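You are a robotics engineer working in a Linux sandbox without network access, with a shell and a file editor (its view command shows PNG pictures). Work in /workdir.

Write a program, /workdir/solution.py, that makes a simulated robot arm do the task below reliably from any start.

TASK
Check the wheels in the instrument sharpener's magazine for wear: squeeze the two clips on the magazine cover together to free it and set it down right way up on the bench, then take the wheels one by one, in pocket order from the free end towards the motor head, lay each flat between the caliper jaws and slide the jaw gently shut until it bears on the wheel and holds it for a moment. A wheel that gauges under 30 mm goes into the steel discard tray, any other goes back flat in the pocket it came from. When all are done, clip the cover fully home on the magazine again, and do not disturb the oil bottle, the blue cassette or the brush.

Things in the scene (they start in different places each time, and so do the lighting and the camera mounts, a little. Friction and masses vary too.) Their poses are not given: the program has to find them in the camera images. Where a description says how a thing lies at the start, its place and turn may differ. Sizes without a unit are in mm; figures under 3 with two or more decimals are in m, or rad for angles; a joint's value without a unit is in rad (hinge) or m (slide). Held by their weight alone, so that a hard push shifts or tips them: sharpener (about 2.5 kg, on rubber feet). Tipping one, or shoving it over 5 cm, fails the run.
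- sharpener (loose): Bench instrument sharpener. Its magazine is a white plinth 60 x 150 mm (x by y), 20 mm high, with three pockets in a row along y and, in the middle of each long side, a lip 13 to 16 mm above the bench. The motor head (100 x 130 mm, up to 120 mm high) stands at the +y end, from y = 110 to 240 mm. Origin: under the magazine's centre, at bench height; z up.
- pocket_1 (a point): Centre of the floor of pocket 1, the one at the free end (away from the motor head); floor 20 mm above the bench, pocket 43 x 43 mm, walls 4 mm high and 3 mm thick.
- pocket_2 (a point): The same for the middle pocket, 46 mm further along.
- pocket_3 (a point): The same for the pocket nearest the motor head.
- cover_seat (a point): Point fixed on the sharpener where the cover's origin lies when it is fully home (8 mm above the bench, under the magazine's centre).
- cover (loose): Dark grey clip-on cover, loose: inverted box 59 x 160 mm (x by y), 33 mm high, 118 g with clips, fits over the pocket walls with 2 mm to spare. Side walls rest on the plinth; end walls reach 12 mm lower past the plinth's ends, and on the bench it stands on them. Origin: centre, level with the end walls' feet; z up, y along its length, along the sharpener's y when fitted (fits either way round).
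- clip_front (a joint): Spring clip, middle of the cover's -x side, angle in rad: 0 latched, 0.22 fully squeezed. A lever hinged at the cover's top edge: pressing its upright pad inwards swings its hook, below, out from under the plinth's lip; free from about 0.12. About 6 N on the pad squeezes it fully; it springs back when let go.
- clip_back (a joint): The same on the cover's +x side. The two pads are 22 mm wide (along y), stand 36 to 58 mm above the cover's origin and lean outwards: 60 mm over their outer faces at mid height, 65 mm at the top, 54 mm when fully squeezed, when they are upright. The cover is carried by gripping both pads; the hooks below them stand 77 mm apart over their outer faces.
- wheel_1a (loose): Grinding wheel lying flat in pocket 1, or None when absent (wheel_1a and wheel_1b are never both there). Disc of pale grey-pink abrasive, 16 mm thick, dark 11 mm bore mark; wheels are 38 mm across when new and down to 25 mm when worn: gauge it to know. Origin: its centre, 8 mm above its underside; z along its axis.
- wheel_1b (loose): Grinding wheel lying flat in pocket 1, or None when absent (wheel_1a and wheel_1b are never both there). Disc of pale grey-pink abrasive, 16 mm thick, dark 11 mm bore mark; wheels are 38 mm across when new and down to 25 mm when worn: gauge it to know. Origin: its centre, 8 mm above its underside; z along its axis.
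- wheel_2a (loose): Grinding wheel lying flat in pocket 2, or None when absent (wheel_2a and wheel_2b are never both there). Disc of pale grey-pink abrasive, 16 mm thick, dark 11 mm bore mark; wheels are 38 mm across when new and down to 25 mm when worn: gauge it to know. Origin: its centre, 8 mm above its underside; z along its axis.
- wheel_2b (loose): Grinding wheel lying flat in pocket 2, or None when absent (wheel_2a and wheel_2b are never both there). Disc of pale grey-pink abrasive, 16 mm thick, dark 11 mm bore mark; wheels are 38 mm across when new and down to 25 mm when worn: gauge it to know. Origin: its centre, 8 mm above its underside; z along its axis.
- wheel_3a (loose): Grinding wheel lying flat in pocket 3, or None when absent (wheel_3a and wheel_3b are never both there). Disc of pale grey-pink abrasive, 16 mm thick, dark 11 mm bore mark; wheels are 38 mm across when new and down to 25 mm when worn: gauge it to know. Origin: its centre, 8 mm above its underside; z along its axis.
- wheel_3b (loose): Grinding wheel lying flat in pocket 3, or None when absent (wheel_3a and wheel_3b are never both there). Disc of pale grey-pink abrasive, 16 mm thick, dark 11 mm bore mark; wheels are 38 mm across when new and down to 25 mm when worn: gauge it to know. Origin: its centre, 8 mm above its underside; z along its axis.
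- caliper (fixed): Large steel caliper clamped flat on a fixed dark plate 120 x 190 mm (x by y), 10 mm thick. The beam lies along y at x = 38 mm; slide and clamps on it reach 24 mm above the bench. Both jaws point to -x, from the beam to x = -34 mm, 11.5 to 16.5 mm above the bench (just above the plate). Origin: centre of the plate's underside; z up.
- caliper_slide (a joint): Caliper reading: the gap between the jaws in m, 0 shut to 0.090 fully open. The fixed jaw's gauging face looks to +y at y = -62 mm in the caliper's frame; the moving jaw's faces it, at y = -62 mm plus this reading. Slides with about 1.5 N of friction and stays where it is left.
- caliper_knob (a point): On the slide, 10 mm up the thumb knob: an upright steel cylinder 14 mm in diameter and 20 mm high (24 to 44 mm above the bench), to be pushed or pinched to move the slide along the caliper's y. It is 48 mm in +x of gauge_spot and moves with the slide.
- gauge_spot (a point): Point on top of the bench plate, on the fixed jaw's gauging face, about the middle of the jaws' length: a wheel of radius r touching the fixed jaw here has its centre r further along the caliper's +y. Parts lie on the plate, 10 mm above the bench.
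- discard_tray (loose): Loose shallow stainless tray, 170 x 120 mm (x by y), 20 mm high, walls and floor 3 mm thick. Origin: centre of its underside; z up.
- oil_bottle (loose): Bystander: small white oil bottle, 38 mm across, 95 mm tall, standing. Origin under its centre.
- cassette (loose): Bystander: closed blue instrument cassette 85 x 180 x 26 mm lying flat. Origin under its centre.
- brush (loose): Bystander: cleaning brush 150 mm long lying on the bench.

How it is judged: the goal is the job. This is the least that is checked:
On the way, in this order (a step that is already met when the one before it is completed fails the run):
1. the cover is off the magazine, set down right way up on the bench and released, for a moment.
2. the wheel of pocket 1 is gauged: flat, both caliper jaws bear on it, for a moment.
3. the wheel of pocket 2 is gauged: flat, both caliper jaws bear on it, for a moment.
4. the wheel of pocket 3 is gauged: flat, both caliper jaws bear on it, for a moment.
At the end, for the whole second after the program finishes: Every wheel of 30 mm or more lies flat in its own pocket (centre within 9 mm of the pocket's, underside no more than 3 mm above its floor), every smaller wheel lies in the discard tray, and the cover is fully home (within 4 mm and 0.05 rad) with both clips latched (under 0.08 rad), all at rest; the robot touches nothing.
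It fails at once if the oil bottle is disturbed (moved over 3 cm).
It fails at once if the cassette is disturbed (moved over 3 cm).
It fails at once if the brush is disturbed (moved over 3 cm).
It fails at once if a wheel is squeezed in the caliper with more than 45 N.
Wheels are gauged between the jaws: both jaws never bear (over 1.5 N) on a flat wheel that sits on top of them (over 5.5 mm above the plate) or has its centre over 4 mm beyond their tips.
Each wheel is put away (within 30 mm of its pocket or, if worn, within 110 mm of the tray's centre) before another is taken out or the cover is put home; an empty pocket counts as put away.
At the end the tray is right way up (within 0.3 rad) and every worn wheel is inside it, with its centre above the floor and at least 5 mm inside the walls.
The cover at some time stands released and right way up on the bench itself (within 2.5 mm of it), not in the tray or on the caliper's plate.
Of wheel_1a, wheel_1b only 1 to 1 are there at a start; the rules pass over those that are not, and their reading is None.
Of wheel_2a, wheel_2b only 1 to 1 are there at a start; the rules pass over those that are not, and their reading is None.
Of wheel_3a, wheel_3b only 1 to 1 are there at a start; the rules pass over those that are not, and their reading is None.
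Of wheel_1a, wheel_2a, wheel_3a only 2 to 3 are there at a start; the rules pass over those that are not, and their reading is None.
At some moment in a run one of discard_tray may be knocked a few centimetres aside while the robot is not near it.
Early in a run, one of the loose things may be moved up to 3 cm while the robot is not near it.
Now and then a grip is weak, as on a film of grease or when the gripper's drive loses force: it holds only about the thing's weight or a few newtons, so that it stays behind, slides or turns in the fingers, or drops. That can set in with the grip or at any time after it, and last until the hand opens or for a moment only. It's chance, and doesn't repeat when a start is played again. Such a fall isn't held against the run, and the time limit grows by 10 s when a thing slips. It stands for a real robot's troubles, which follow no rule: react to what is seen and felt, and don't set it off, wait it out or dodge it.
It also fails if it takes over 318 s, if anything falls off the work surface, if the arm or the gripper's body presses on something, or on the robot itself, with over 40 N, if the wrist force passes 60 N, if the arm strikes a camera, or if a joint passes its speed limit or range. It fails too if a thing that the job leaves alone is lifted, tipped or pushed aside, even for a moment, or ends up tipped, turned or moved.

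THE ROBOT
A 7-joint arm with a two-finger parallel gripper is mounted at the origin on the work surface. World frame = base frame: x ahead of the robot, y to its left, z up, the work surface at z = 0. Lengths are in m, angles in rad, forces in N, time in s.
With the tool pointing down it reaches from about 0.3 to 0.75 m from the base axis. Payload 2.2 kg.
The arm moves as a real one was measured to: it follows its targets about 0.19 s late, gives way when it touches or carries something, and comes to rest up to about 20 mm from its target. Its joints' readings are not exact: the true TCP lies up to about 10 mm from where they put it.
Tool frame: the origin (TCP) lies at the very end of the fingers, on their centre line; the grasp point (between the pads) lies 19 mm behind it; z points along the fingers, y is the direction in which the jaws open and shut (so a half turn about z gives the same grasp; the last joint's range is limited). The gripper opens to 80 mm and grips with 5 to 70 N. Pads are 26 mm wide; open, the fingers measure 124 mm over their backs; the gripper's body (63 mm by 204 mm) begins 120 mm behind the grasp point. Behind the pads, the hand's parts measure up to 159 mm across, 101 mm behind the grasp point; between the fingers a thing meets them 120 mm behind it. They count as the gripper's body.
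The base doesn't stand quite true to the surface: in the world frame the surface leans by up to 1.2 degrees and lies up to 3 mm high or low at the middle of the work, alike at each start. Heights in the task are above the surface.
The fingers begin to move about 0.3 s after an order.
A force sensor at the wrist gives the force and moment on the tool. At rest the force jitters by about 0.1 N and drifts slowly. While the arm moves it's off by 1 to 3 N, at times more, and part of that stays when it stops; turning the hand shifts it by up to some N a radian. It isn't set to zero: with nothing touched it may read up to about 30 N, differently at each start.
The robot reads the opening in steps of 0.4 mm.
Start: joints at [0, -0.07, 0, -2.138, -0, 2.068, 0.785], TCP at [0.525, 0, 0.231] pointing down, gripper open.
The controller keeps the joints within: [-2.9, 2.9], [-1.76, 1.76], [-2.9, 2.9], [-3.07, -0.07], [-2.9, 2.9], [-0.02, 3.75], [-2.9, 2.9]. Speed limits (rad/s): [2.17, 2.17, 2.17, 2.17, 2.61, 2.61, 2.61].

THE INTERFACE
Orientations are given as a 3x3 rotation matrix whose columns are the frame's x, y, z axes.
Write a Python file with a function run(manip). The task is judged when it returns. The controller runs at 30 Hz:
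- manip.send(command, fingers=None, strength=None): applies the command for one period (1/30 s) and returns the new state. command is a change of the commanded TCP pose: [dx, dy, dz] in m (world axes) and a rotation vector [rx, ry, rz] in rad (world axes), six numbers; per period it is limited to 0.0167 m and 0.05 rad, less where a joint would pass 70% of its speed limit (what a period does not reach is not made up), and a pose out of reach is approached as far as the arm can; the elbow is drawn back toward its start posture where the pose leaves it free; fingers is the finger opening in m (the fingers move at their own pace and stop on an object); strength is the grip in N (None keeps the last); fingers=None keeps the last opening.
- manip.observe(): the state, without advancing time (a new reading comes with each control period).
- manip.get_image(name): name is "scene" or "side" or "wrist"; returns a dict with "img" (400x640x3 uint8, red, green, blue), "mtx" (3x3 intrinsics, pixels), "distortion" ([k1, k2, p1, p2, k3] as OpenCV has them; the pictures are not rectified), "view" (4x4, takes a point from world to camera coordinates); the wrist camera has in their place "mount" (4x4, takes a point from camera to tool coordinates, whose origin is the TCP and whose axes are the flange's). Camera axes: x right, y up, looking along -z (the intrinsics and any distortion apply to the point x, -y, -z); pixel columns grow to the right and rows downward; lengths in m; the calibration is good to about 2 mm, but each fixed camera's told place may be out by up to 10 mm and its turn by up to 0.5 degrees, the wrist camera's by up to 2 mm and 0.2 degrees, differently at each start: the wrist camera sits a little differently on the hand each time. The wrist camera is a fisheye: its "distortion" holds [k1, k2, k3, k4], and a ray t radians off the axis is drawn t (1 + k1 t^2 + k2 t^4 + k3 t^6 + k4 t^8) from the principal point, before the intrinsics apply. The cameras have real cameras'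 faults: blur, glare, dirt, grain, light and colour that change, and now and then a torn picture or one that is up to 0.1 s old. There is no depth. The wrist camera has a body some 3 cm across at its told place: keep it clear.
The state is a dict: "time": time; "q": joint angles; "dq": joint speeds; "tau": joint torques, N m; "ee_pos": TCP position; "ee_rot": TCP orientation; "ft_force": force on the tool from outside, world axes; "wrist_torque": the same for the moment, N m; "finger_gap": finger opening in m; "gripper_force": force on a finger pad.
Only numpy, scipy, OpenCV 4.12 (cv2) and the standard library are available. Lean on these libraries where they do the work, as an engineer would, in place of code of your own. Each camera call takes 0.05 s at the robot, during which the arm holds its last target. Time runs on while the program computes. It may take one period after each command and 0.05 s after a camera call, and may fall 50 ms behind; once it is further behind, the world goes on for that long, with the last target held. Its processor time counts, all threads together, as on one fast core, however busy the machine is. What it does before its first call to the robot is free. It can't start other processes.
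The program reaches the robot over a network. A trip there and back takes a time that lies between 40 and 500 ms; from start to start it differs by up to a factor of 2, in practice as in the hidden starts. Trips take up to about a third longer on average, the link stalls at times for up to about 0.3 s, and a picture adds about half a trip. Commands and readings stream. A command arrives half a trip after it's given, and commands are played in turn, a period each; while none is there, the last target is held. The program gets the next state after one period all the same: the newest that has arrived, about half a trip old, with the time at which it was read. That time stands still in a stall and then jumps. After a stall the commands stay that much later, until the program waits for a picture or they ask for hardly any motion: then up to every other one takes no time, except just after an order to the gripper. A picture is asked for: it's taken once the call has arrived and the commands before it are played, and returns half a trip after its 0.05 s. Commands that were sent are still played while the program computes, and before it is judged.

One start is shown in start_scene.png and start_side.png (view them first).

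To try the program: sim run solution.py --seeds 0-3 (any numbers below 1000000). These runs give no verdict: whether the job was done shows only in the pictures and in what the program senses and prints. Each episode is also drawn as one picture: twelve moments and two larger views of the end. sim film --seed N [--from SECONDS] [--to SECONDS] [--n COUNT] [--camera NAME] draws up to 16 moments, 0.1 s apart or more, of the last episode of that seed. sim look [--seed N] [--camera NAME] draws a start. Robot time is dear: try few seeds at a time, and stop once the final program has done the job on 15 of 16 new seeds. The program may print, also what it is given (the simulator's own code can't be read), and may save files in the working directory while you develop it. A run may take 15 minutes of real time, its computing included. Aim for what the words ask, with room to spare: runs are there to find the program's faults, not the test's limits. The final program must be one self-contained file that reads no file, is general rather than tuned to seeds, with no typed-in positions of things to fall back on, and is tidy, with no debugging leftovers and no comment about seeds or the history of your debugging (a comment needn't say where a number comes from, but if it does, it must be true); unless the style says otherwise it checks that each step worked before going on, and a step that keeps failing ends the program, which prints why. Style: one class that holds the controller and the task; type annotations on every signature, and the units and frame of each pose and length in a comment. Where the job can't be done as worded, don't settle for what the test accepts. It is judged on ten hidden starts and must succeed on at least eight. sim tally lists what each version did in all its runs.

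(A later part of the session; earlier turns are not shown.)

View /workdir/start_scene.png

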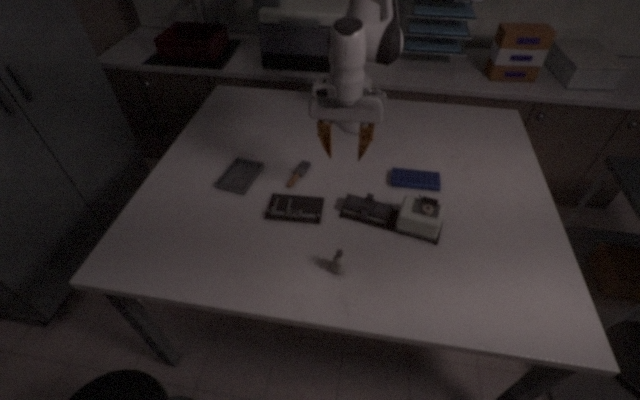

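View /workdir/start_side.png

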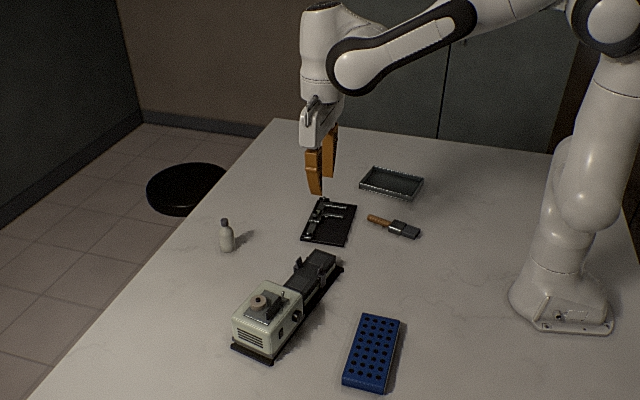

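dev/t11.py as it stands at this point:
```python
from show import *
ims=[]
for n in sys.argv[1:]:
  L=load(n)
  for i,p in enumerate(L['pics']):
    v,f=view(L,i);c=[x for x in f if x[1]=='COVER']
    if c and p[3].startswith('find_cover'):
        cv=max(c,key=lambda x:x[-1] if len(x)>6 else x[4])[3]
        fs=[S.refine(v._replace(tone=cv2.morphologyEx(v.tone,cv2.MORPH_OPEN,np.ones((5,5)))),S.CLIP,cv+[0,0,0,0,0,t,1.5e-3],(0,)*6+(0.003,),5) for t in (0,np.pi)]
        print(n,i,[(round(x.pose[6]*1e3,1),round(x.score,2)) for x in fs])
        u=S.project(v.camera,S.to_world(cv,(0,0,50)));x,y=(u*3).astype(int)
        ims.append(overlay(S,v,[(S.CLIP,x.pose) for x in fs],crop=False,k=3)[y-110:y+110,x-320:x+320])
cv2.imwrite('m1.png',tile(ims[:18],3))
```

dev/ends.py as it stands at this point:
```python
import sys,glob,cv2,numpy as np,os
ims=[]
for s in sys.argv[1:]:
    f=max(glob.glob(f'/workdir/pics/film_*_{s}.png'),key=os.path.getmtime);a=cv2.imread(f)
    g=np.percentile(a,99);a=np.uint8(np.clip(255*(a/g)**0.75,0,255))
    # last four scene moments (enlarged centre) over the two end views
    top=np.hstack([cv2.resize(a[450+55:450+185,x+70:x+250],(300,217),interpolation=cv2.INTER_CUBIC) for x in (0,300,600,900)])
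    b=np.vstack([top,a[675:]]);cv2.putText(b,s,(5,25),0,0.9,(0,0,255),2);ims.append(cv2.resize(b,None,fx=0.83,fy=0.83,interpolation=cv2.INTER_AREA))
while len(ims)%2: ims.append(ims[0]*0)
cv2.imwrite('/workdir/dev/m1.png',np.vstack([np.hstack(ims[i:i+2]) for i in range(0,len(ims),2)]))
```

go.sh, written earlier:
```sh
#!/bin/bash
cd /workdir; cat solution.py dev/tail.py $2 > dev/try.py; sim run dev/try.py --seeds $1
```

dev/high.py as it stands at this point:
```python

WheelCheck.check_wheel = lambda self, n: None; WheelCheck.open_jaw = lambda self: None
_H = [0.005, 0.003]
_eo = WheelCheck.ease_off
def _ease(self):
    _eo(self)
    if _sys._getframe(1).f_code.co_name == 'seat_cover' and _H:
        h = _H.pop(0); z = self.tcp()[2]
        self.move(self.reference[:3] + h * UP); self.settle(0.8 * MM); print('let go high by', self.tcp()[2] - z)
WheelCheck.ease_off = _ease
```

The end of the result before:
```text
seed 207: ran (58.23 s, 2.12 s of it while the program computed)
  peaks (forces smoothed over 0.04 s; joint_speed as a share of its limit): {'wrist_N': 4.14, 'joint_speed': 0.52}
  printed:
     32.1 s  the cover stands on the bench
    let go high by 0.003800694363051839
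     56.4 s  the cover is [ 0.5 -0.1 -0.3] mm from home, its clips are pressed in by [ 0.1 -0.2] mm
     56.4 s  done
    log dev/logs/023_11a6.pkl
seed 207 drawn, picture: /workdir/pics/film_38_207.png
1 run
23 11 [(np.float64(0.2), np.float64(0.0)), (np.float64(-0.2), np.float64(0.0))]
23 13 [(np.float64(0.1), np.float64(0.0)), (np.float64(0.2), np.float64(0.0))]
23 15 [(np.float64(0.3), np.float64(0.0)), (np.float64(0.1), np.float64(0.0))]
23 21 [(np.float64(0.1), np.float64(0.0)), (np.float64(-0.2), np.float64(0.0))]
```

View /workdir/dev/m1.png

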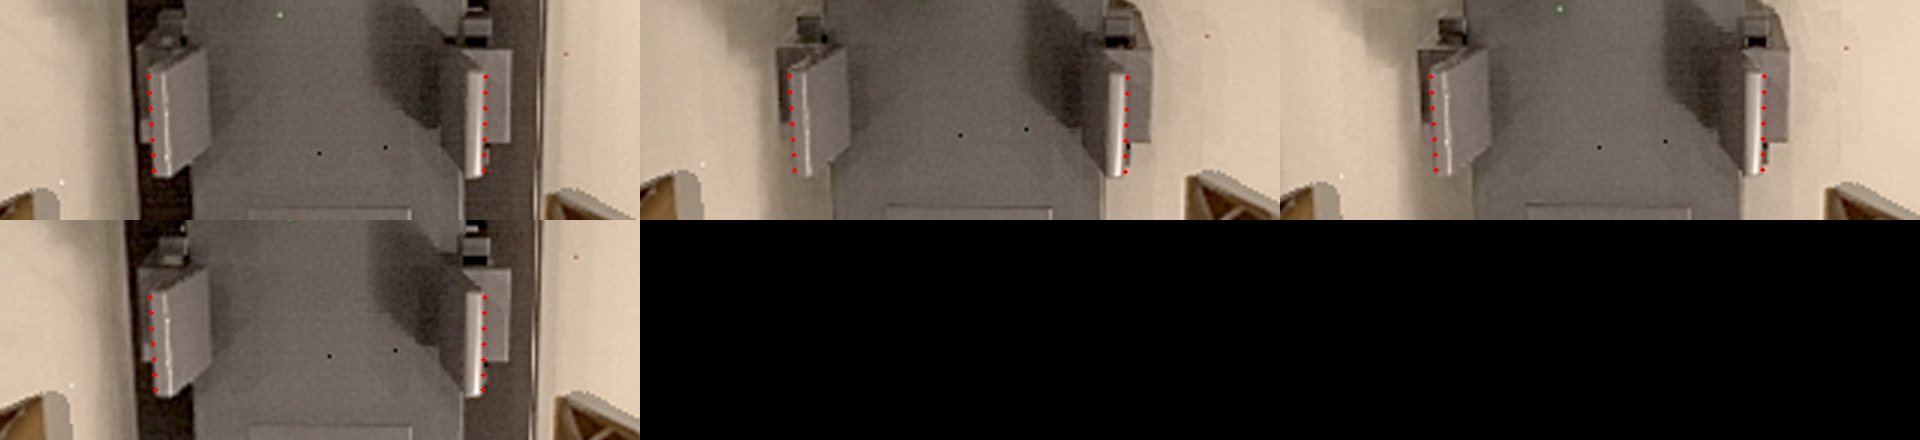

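```bash
cd /workdir; sed -i 's/_H = \[0.005, 0.003\]/_H = [0.0075, 0.011]/' dev/high.py; cat >> dev/high.py <<'E'
_cih = WheelCheck.cover_is_home
def _c(self, view):
    r = _cih(self, view); print('verdict', r, (self.poses['cover'] - self.seat())[:5]); return r and not _H
WheelCheck.cover_is_home = _c
E
dev/go.sh 207 dev/high.py | grep -v ' at \[.*turned'; cd dev; python3 t11.py 24
```

View /workdir/dev/m1.png

```text
seed 207: ran (91.38 s, 2.38 s of it while the program computed)
  peaks (forces smoothed over 0.04 s; joint_speed as a share of its limit): {'wrist_N': 3.26, 'joint_speed': 0.52}
  printed:
     31.8 s  the cover stands on the bench
    verdict False [ 0.138 -0.01  -0.008  0.005  0.005]
    let go high by 0.006741186495685343
     57.3 s  the cover is [-0.4  0.3  5.6] mm from home, its clips are pressed in by [2.4 2.1] mm
    verdict False [-0.001 -0.001  0.005 -0.003 -0.002]
    let go high by 0.009866451510504068
    verdict False [ 0.    -0.001  0.006  0.004  0.001]
     89.3 s  the cover is [ 0.7  0.5 -0.3] mm from home, its clips are pressed in by [-0.  -0.1] mm
    verdict True [ 0.001 -0.001 -0.     0.003 -0.003]
     89.3 s  done
    log dev/logs/024_11a6.pkl
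seed 207 drawn, picture: /workdir/pics/film_39_207.png
1 run
24 11 [(np.float64(0.1), np.float64(0.0)), (np.float64(-0.2), np.float64(0.0))]
24 13 [(np.float64(0.1), np.float64(0.0)), (np.float64(0.2), np.float64(0.0))]
24 15 [(np.float64(0.4), np.float64(0.0)), (np.float64(0.1), np.float64(0.0))]
24 21 [(np.float64(2.4), np.float64(0.0)), (np.float64(2.1), np.float64(0.0))]
24 25 [(np.float64(0.1), np.float64(0.0)), (np.float64(-0.1), np.float64(0.0))]
24 30 [(np.float64(-0.0), np.float64(0.0)), (np.float64(-0.1), np.float64(0.0))]
```

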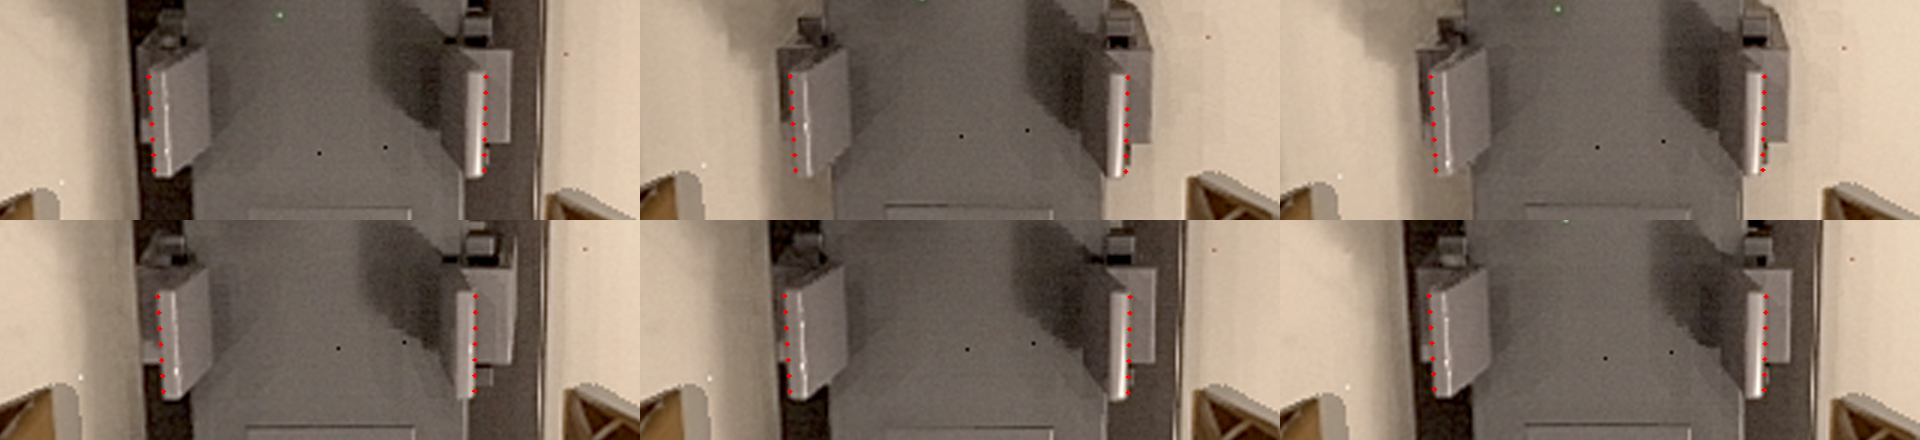

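```bash
cd /workdir; python3 -m pyflakes solution.py; awk 'length>100' solution.py; md5sum solution.py; sim run solution.py --seeds 300-303 | grep -v ' at \[.*turned' | tee dev/val300.txt; python3 dev/ends.py 300 301 302 303; sim tally | tail -1
```

View /workdir/dev/m1.png

```text
20c6a1e6a701ae8f2ce22a9f8909ac7d  solution.py
seed 300: ran (212.41 s, 3.99 s of it while the program computed)
  peaks (forces smoothed over 0.04 s; joint_speed as a share of its limit): {'wrist_N': 8.12, 'joint_speed': 0.53}
  printed:
     41.2 s  the cover stands on the bench
     68.2 s  the jaw is pushed on the wheel with 7.5 N at 26.2 mm
     86.7 s  wheel 1 gauged 26.2 mm and is put away in the tray, at [-49.6 -17.7] mm in its frame
    114.0 s  the jaw is pushed on the wheel with 7.4 N at 34.3 mm
    134.2 s  wheel 2 gauged 34.3 mm and is put away in the sharpener, at [ 0.6 -0.1] mm in its frame
    159.2 s  the jaw is pushed on the wheel with 7.5 N at 25.2 mm
    167.9 s  the wheel slipped out of the fingers
    175.2 s  found the wheel flat at [ 0.514 -0.306  0.015] m
    189.7 s  wheel 3 gauged 25.2 mm and is put away in the tray, at [ 41.2 -12.4] mm in its frame
    211.0 s  the cover is [ 0.5 -0.8 -1.1] mm from home, its clips are pressed in by [-0.  -0.2] mm
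    211.0 s  done
seed 301: ran (198.82 s, 3.8 s of it while the program computed)
  peaks (forces smoothed over 0.04 s; joint_speed as a share of its limit): {'wrist_N': 8.34, 'joint_speed': 0.55}
  printed:
     40.9 s  the cover stands on the bench
     67.9 s  the jaw is pushed on the wheel with 7.6 N at 26.3 mm
     86.0 s  wheel 1 gauged 26.3 mm and is put away in the tray, at [ 46.1 -18.3] mm in its frame
    114.5 s  the jaw is pushed on the wheel with 7.9 N at 27.3 mm
    132.4 s  wheel 2 gauged 27.3 mm and is put away in the tray, at [-49.9 -13. ] mm in its frame
    160.8 s  the jaw is pushed on the wheel with 7.9 N at 25.3 mm
    178.5 s  wheel 3 gauged 25.3 mm and is put away in the tray, at [ 1.9 11.3] mm in its frame
    197.4 s  the cover is [ 1.1 -0.5  0.1] mm from home, its clips are pressed in by [ 0.1 -0.1] mm
    197.4 s  done
seed 302: ran (193.96 s, 3.94 s of it while the program computed)
  peaks (forces smoothed over 0.04 s; joint_speed as a share of its limit): {'wrist_N': 8.88, 'joint_speed': 0.51}
  printed:
     33.2 s  the cover stands on the bench
     60.4 s  the jaw is pushed on the wheel with 7.8 N at 36.2 mm
     80.6 s  wheel 1 gauged 36.2 mm and is put away in the sharpener, at [ -0.1 -46.4] mm in its frame
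    106.5 s  the jaw is pushed on the wheel with 7.7 N at 27.1 mm
    125.7 s  wheel 2 gauged 27.1 mm and is put away in the tray, at [ 52.4 -15.5] mm in its frame
    154.4 s  the jaw is pushed on the wheel with 7.7 N at 38.2 mm
    174.4 s  wheel 3 gauged 38.2 mm and is put away in the sharpener, at [ 0.6 46. ] mm in its frame
    192.6 s  the cover is [ 1.  -0.   0.1] mm from home, its clips are pressed in by [0.1 0.2] mm
    192.6 s  done
seed 303: ran (160.6 s, 3.82 s of it while the program computed)
  peaks (forces smoothed over 0.04 s; joint_speed as a share of its limit): {'wrist_N': 8.56, 'joint_speed': 0.52}
  printed:
     41.2 s  the cover stands on the bench
     70.1 s  the jaw is pushed on the wheel with 7.1 N at 36.4 mm
     90.7 s  wheel 1 gauged 36.4 mm and is put away in the sharpener, at [  0.3 -45.7] mm in its frame
    114.7 s  the jaw is pushed on the wheel with 7.7 N at 34.4 mm
    135.0 s  wheel 2 gauged 34.4 mm and is put away in the sharpener, at [ 0.1 -0.2] mm in its frame
    135.0 s  pocket 3 is empty
    159.2 s  the cover is [ 0.6  1.1 -0.8] mm from home, its clips are pressed in by [ 0.2 -0.3] mm
    159.2 s  done
seed 300 drawn, picture: /workdir/pics/film_43_300.png
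seed 301 drawn, picture: /workdir/pics/film_43_301.png
seed 302 drawn, picture: /workdir/pics/film_43_302.png
seed 303 drawn, picture: /workdir/pics/film_43_303.png
4 run
version 22, solution.py as it stands: 4 runs, on seeds 300-303; peak wrist force 9 N, highest fall 0 mm, largest shift of a thing to be left alone 0 mm
```

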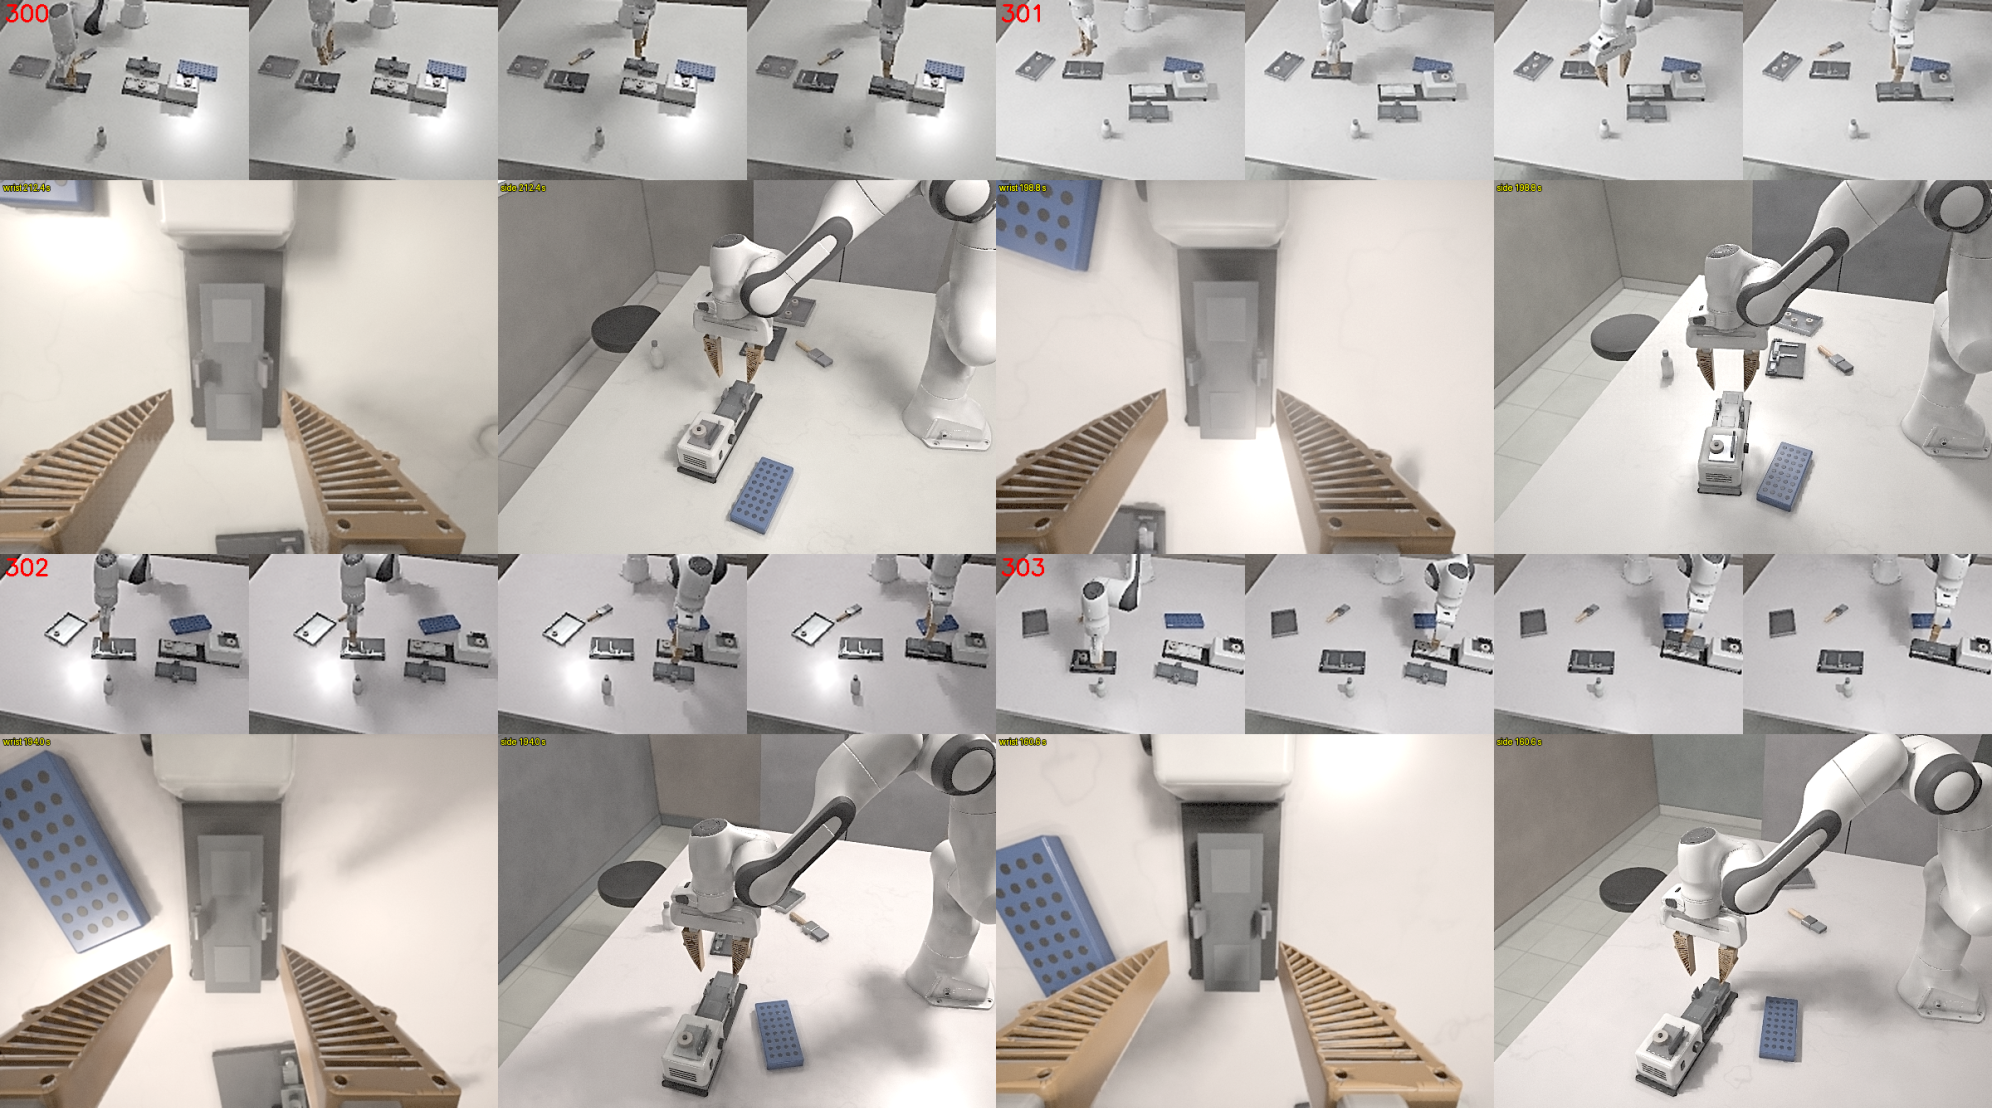

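```bash
cd /workdir; sim film --seed 303 --from 42 --to 48 --n 4 --camera wrist; cp $(ls -t pics/part_*_303.png | head -1) dev/m2.png;  sim run solution.py --seeds 304-307 | grep -v ' at \[.*turned' | tee dev/val304.txt; python3 dev/ends.py 304 305 306 307; sim tally | tail -1
```

View /workdir/dev/m2.png

View /workdir/dev/m1.png

```text
picture: /workdir/pics/part_6_303.png
seed 304: ran (166.0 s, 3.16 s of it while the program computed)
  peaks (forces smoothed over 0.04 s; joint_speed as a share of its limit): {'wrist_N': 9.15, 'joint_speed': 0.6}
  printed:
     39.9 s  the cover stands on the bench
     49.6 s  the wheel slipped out of the fingers
     56.4 s  found the wheel flat at [0.575 0.042 0.028] m
     81.4 s  the jaw is pushed on the wheel with 8.0 N at 26.2 mm
    100.0 s  wheel 1 gauged 26.2 mm and is put away in the tray, at [-47.2 -16.9] mm in its frame
    128.1 s  the jaw is pushed on the wheel with 7.8 N at 27.3 mm
    146.2 s  wheel 2 gauged 27.3 mm and is put away in the tray, at [ 40.9 -14.6] mm in its frame
    146.2 s  pocket 3 is empty
    164.6 s  the cover is [ 0.4 -1.5 -0.1] mm from home, its clips are pressed in by [ 0.1 -0.2] mm
    164.6 s  done
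seed 305: ran (171.69 s, 3.36 s of it while the program computed)
  peaks (forces smoothed over 0.04 s; joint_speed as a share of its limit): {'wrist_N': 8.88, 'joint_speed': 0.6}
  printed:
     39.4 s  the cover stands on the bench
     42.6 s  pocket 1 is empty
     66.7 s  the jaw is pushed on the wheel with 7.6 N at 27.3 mm
     84.8 s  wheel 2 gauged 27.3 mm and is put away in the tray, at [-46.9 -17.2] mm in its frame
     98.0 s  the wheel slipped out of the fingers
    107.6 s  found the wheel flat at [0.628 0.12  0.028] m
    130.3 s  the jaw is pushed on the wheel with 7.8 N at 38.4 mm
    149.1 s  wheel 3 gauged 38.4 mm and is put away in the sharpener, at [-0.1 45.8] mm in its frame
    170.3 s  the cover is [ 0.9 -0.5  0.2] mm from home, its clips are pressed in by [-0.   0.1] mm
    170.3 s  done
seed 306: ran (194.28 s, 4.16 s of it while the program computed)
  peaks (forces smoothed over 0.04 s; joint_speed as a share of its limit): {'wrist_N': 8.45, 'joint_speed': 0.59}
  printed:
     40.6 s  the cover stands on the bench
     66.5 s  the jaw is pushed on the wheel with 7.3 N at 36.5 mm
     86.2 s  wheel 1 gauged 36.5 mm and is put away in the sharpener, at [  0.8 -46.4] mm in its frame
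    111.0 s  the jaw is pushed on the wheel with 7.3 N at 34.4 mm
    130.6 s  wheel 2 gauged 34.4 mm and is put away in the sharpener, at [ 0.7 -0.5] mm in its frame
    154.5 s  the jaw is pushed on the wheel with 7.3 N at 38.4 mm
    173.9 s  wheel 3 gauged 38.4 mm and is put away in the sharpener, at [ 0.5 46.1] mm in its frame
    192.9 s  the cover is [-1.9 -0.5  0. ] mm from home, its clips are pressed in by [0.3 1. ] mm
    192.9 s  done
seed 307: ran (203.71 s, 3.91 s of it while the program computed)
  peaks (forces smoothed over 0.04 s; joint_speed as a share of its limit): {'wrist_N': 7.97, 'joint_speed': 0.56}
  printed:
     41.4 s  the cover stands on the bench
     68.7 s  the jaw is pushed on the wheel with 7.6 N at 36.4 mm
     88.4 s  wheel 1 gauged 36.4 mm and is put away in the sharpener, at [  0.1 -45.8] mm in its frame
    113.6 s  the jaw is pushed on the wheel with 7.9 N at 34.4 mm
    133.1 s  wheel 2 gauged 34.4 mm and is put away in the sharpener, at [ 0.5 -0.1] mm in its frame
    159.1 s  the jaw is pushed on the wheel with 7.9 N at 25.4 mm
    178.8 s  wheel 3 gauged 25.4 mm and is put away in the tray, at [ 48.2 -13.7] mm in its frame
    202.3 s  the cover is [ 0.5 -0.2 -0.1] mm from home, its clips are pressed in by [ 0.3 -0.1] mm
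    202.3 s  done
seed 304 drawn, picture: /workdir/pics/film_47_304.png
seed 305 drawn, picture: /workdir/pics/film_47_305.png
seed 306 drawn, picture: /workdir/pics/film_47_306.png
seed 307 drawn, picture: /workdir/pics/film_47_307.png
4 run
version 22, solution.py as it stands: 8 runs, on seeds 300-307; peak wrist force 9 N, highest fall 31 mm, largest shift of a thing to be left alone 0 mm
```

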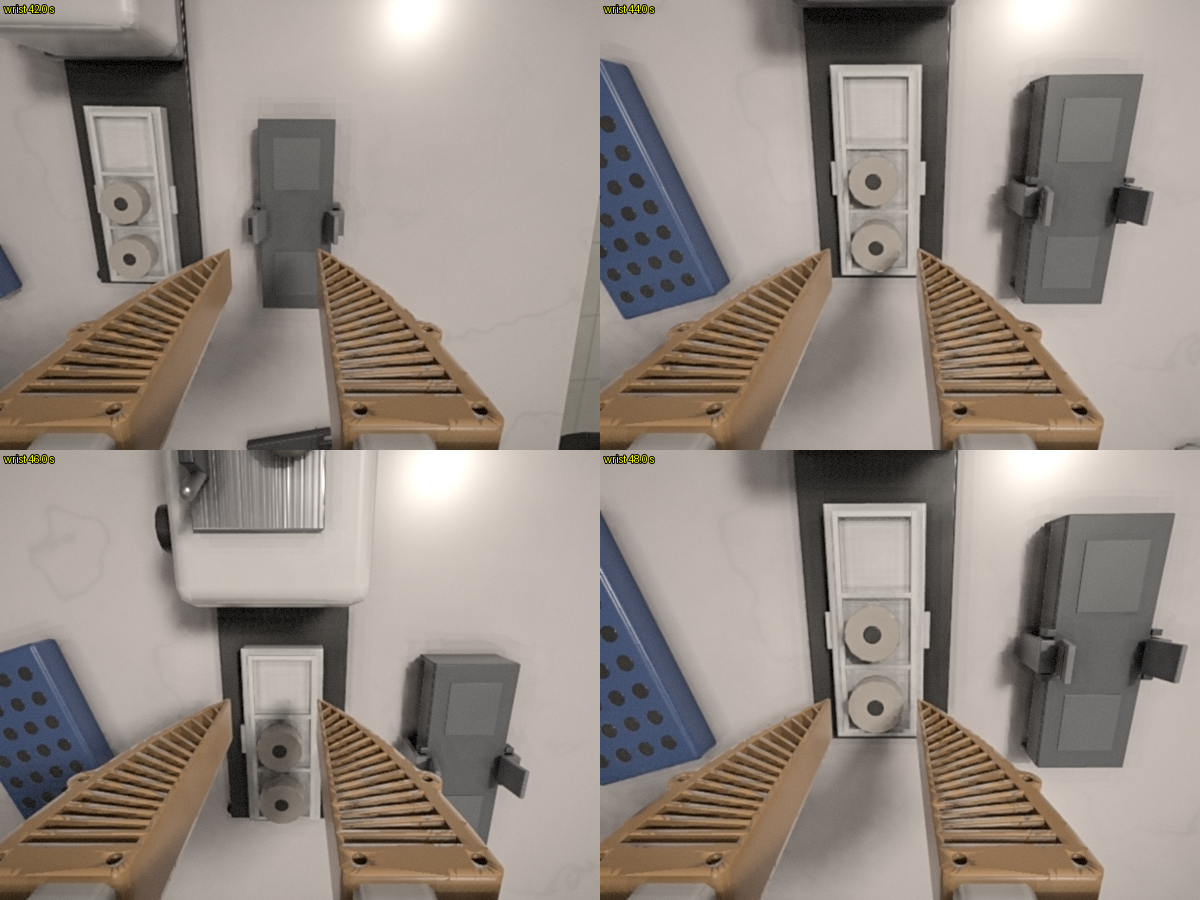

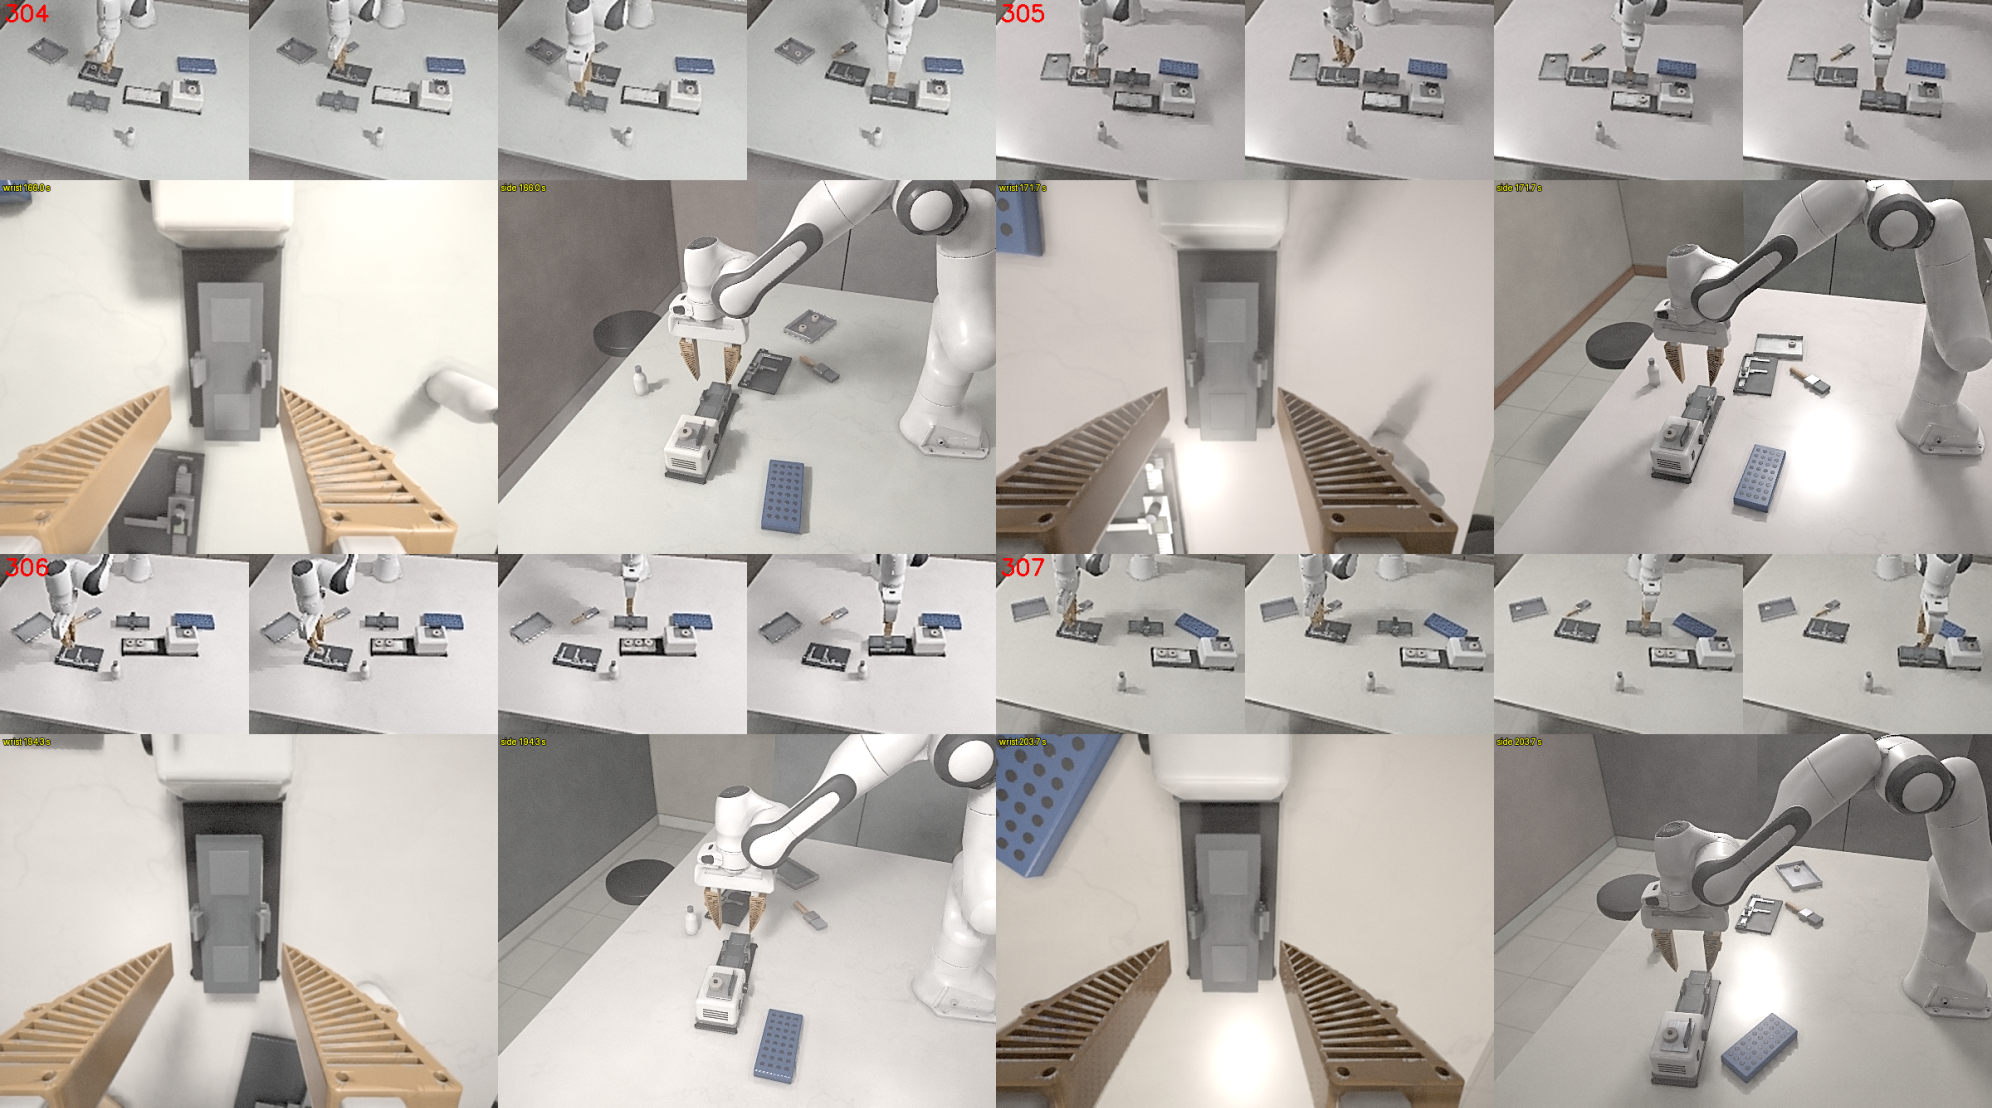

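```bash
cd /workdir; sim film --seed 305 --from 91 --to 98 --n 12 --camera wrist; cp $(ls -t pics/part_*_305.png | head -1) dev/a.png; sim film --seed 304 --from 44 --to 51 --n 12 --camera wrist; cp $(ls -t pics/part_*_304.png | head -1) dev/b.png; python3 -c "
import cv2,numpy as np
cv2.imwrite('dev/m2.png',np.vstack([cv2.imread('dev/a.png'),cv2.imread('dev/b.png')]))"; sim run solution.py --seeds 308-311 | grep -v ' at \[.*turned' | tee dev/val308.txt; python3 dev/ends.py 308 309 310 311; sim tally | tail -1
```

View /workdir/dev/m2.png

View /workdir/dev/m1.png

```text
picture: /workdir/pics/part_7_305.png
picture: /workdir/pics/part_8_304.png
seed 308: ran (140.43 s, 3.48 s of it while the program computed)
  peaks (forces smoothed over 0.04 s; joint_speed as a share of its limit): {'wrist_N': 9.76, 'joint_speed': 0.57}
  printed:
     40.6 s  the cover stands on the bench
     68.3 s  the jaw is pushed on the wheel with 7.1 N at 36.3 mm
     84.3 s  the wheel did not come all the way down
     91.4 s  found the wheel flat at [0.637 0.121 0.029] m
    103.3 s  wheel 1 gauged 36.3 mm and is put away in the sharpener, at [  0.1 -45.8] mm in its frame
    103.3 s  pocket 2 is empty
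    128.1 s  the jaw is pushed on the wheel with 7.1 N at 25.2 mm
    139.1 s  stopped: the place [ 0.575 -0.558  0.035] m is out of reach
seed 309: ran (220.23 s, 4.19 s of it while the program computed)
  peaks (forces smoothed over 0.04 s; joint_speed as a share of its limit): {'wrist_N': 8.85, 'joint_speed': 0.56}
  printed:
     42.2 s  the cover stands on the bench
     69.0 s  the jaw is pushed on the wheel with 8.1 N at 26.2 mm
     88.2 s  wheel 1 gauged 26.2 mm and is put away in the tray, at [ 49.9 -15.3] mm in its frame
    117.1 s  the jaw is pushed on the wheel with 8.1 N at 34.3 mm
    137.6 s  wheel 2 gauged 34.3 mm and is put away in the sharpener, at [0.5 0.3] mm in its frame
    163.4 s  the jaw is pushed on the wheel with 8.1 N at 25.2 mm
    182.2 s  wheel 3 gauged 25.2 mm and is put away in the tray, at [-42.1 -21.1] mm in its frame
    205.1 s  the cover is [ 0.5 -2.8  0.2] mm from home, its clips are pressed in by [ 0.  -0.2] mm
    218.8 s  the cover is [ 1.1 -2.1  0.5] mm from home, its clips are pressed in by [-0.2  0.1] mm
    218.8 s  done
seed 310: ran (154.87 s, 3.42 s of it while the program computed)
  peaks (forces smoothed over 0.04 s; joint_speed as a share of its limit): {'wrist_N': 9.47, 'joint_speed': 0.55}
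  printed:
     41.4 s  the cover stands on the bench
     69.5 s  the jaw is pushed on the wheel with 7.7 N at 36.4 mm
     88.5 s  wheel 1 gauged 36.4 mm and is put away in the sharpener, at [  0.5 -46.1] mm in its frame
     88.5 s  pocket 2 is empty
    113.7 s  the jaw is pushed on the wheel with 7.7 N at 25.3 mm
    132.8 s  wheel 3 gauged 25.3 mm and is put away in the tray, at [-46.1 -16.7] mm in its frame
    153.5 s  the cover is [0.7 0.1 0. ] mm from home, its clips are pressed in by [ 0.2 -0.1] mm
    153.5 s  done
seed 311: ran (203.26 s, 4.08 s of it while the program computed)
  peaks (forces smoothed over 0.04 s; joint_speed as a share of its limit): {'wrist_N': 8.59, 'joint_speed': 0.56}
  printed:
     42.1 s  the cover stands on the bench
     68.3 s  the jaw is pushed on the wheel with 7.8 N at 36.3 mm
     88.5 s  wheel 1 gauged 36.3 mm and is put away in the sharpener, at [  0.4 -45.9] mm in its frame
    113.7 s  the jaw is pushed on the wheel with 7.6 N at 27.3 mm
    133.3 s  wheel 2 gauged 27.3 mm and is put away in the tray, at [-46.6 -19.1] mm in its frame
    161.7 s  the jaw is pushed on the wheel with 8.3 N at 25.3 mm
    180.8 s  wheel 3 gauged 25.3 mm and is put away in the tray, at [ 41.3 -14.1] mm in its frame
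    201.8 s  the cover is [ 0.8 -0.6 -0.8] mm from home, its clips are pressed in by [0.1 0. ] mm
    201.8 s  done
seed 308 drawn, picture: /workdir/pics/film_51_308.png
seed 309 drawn, picture: /workdir/pics/film_51_309.png
seed 310 drawn, picture: /workdir/pics/film_51_310.png
seed 311 drawn, picture: /workdir/pics/film_51_311.png
4 run
version 22, solution.py as it stands: 12 runs, on seeds 300-311; peak wrist force 10 N, highest fall 31 mm, largest shift of a thing to be left alone 0 mm
```

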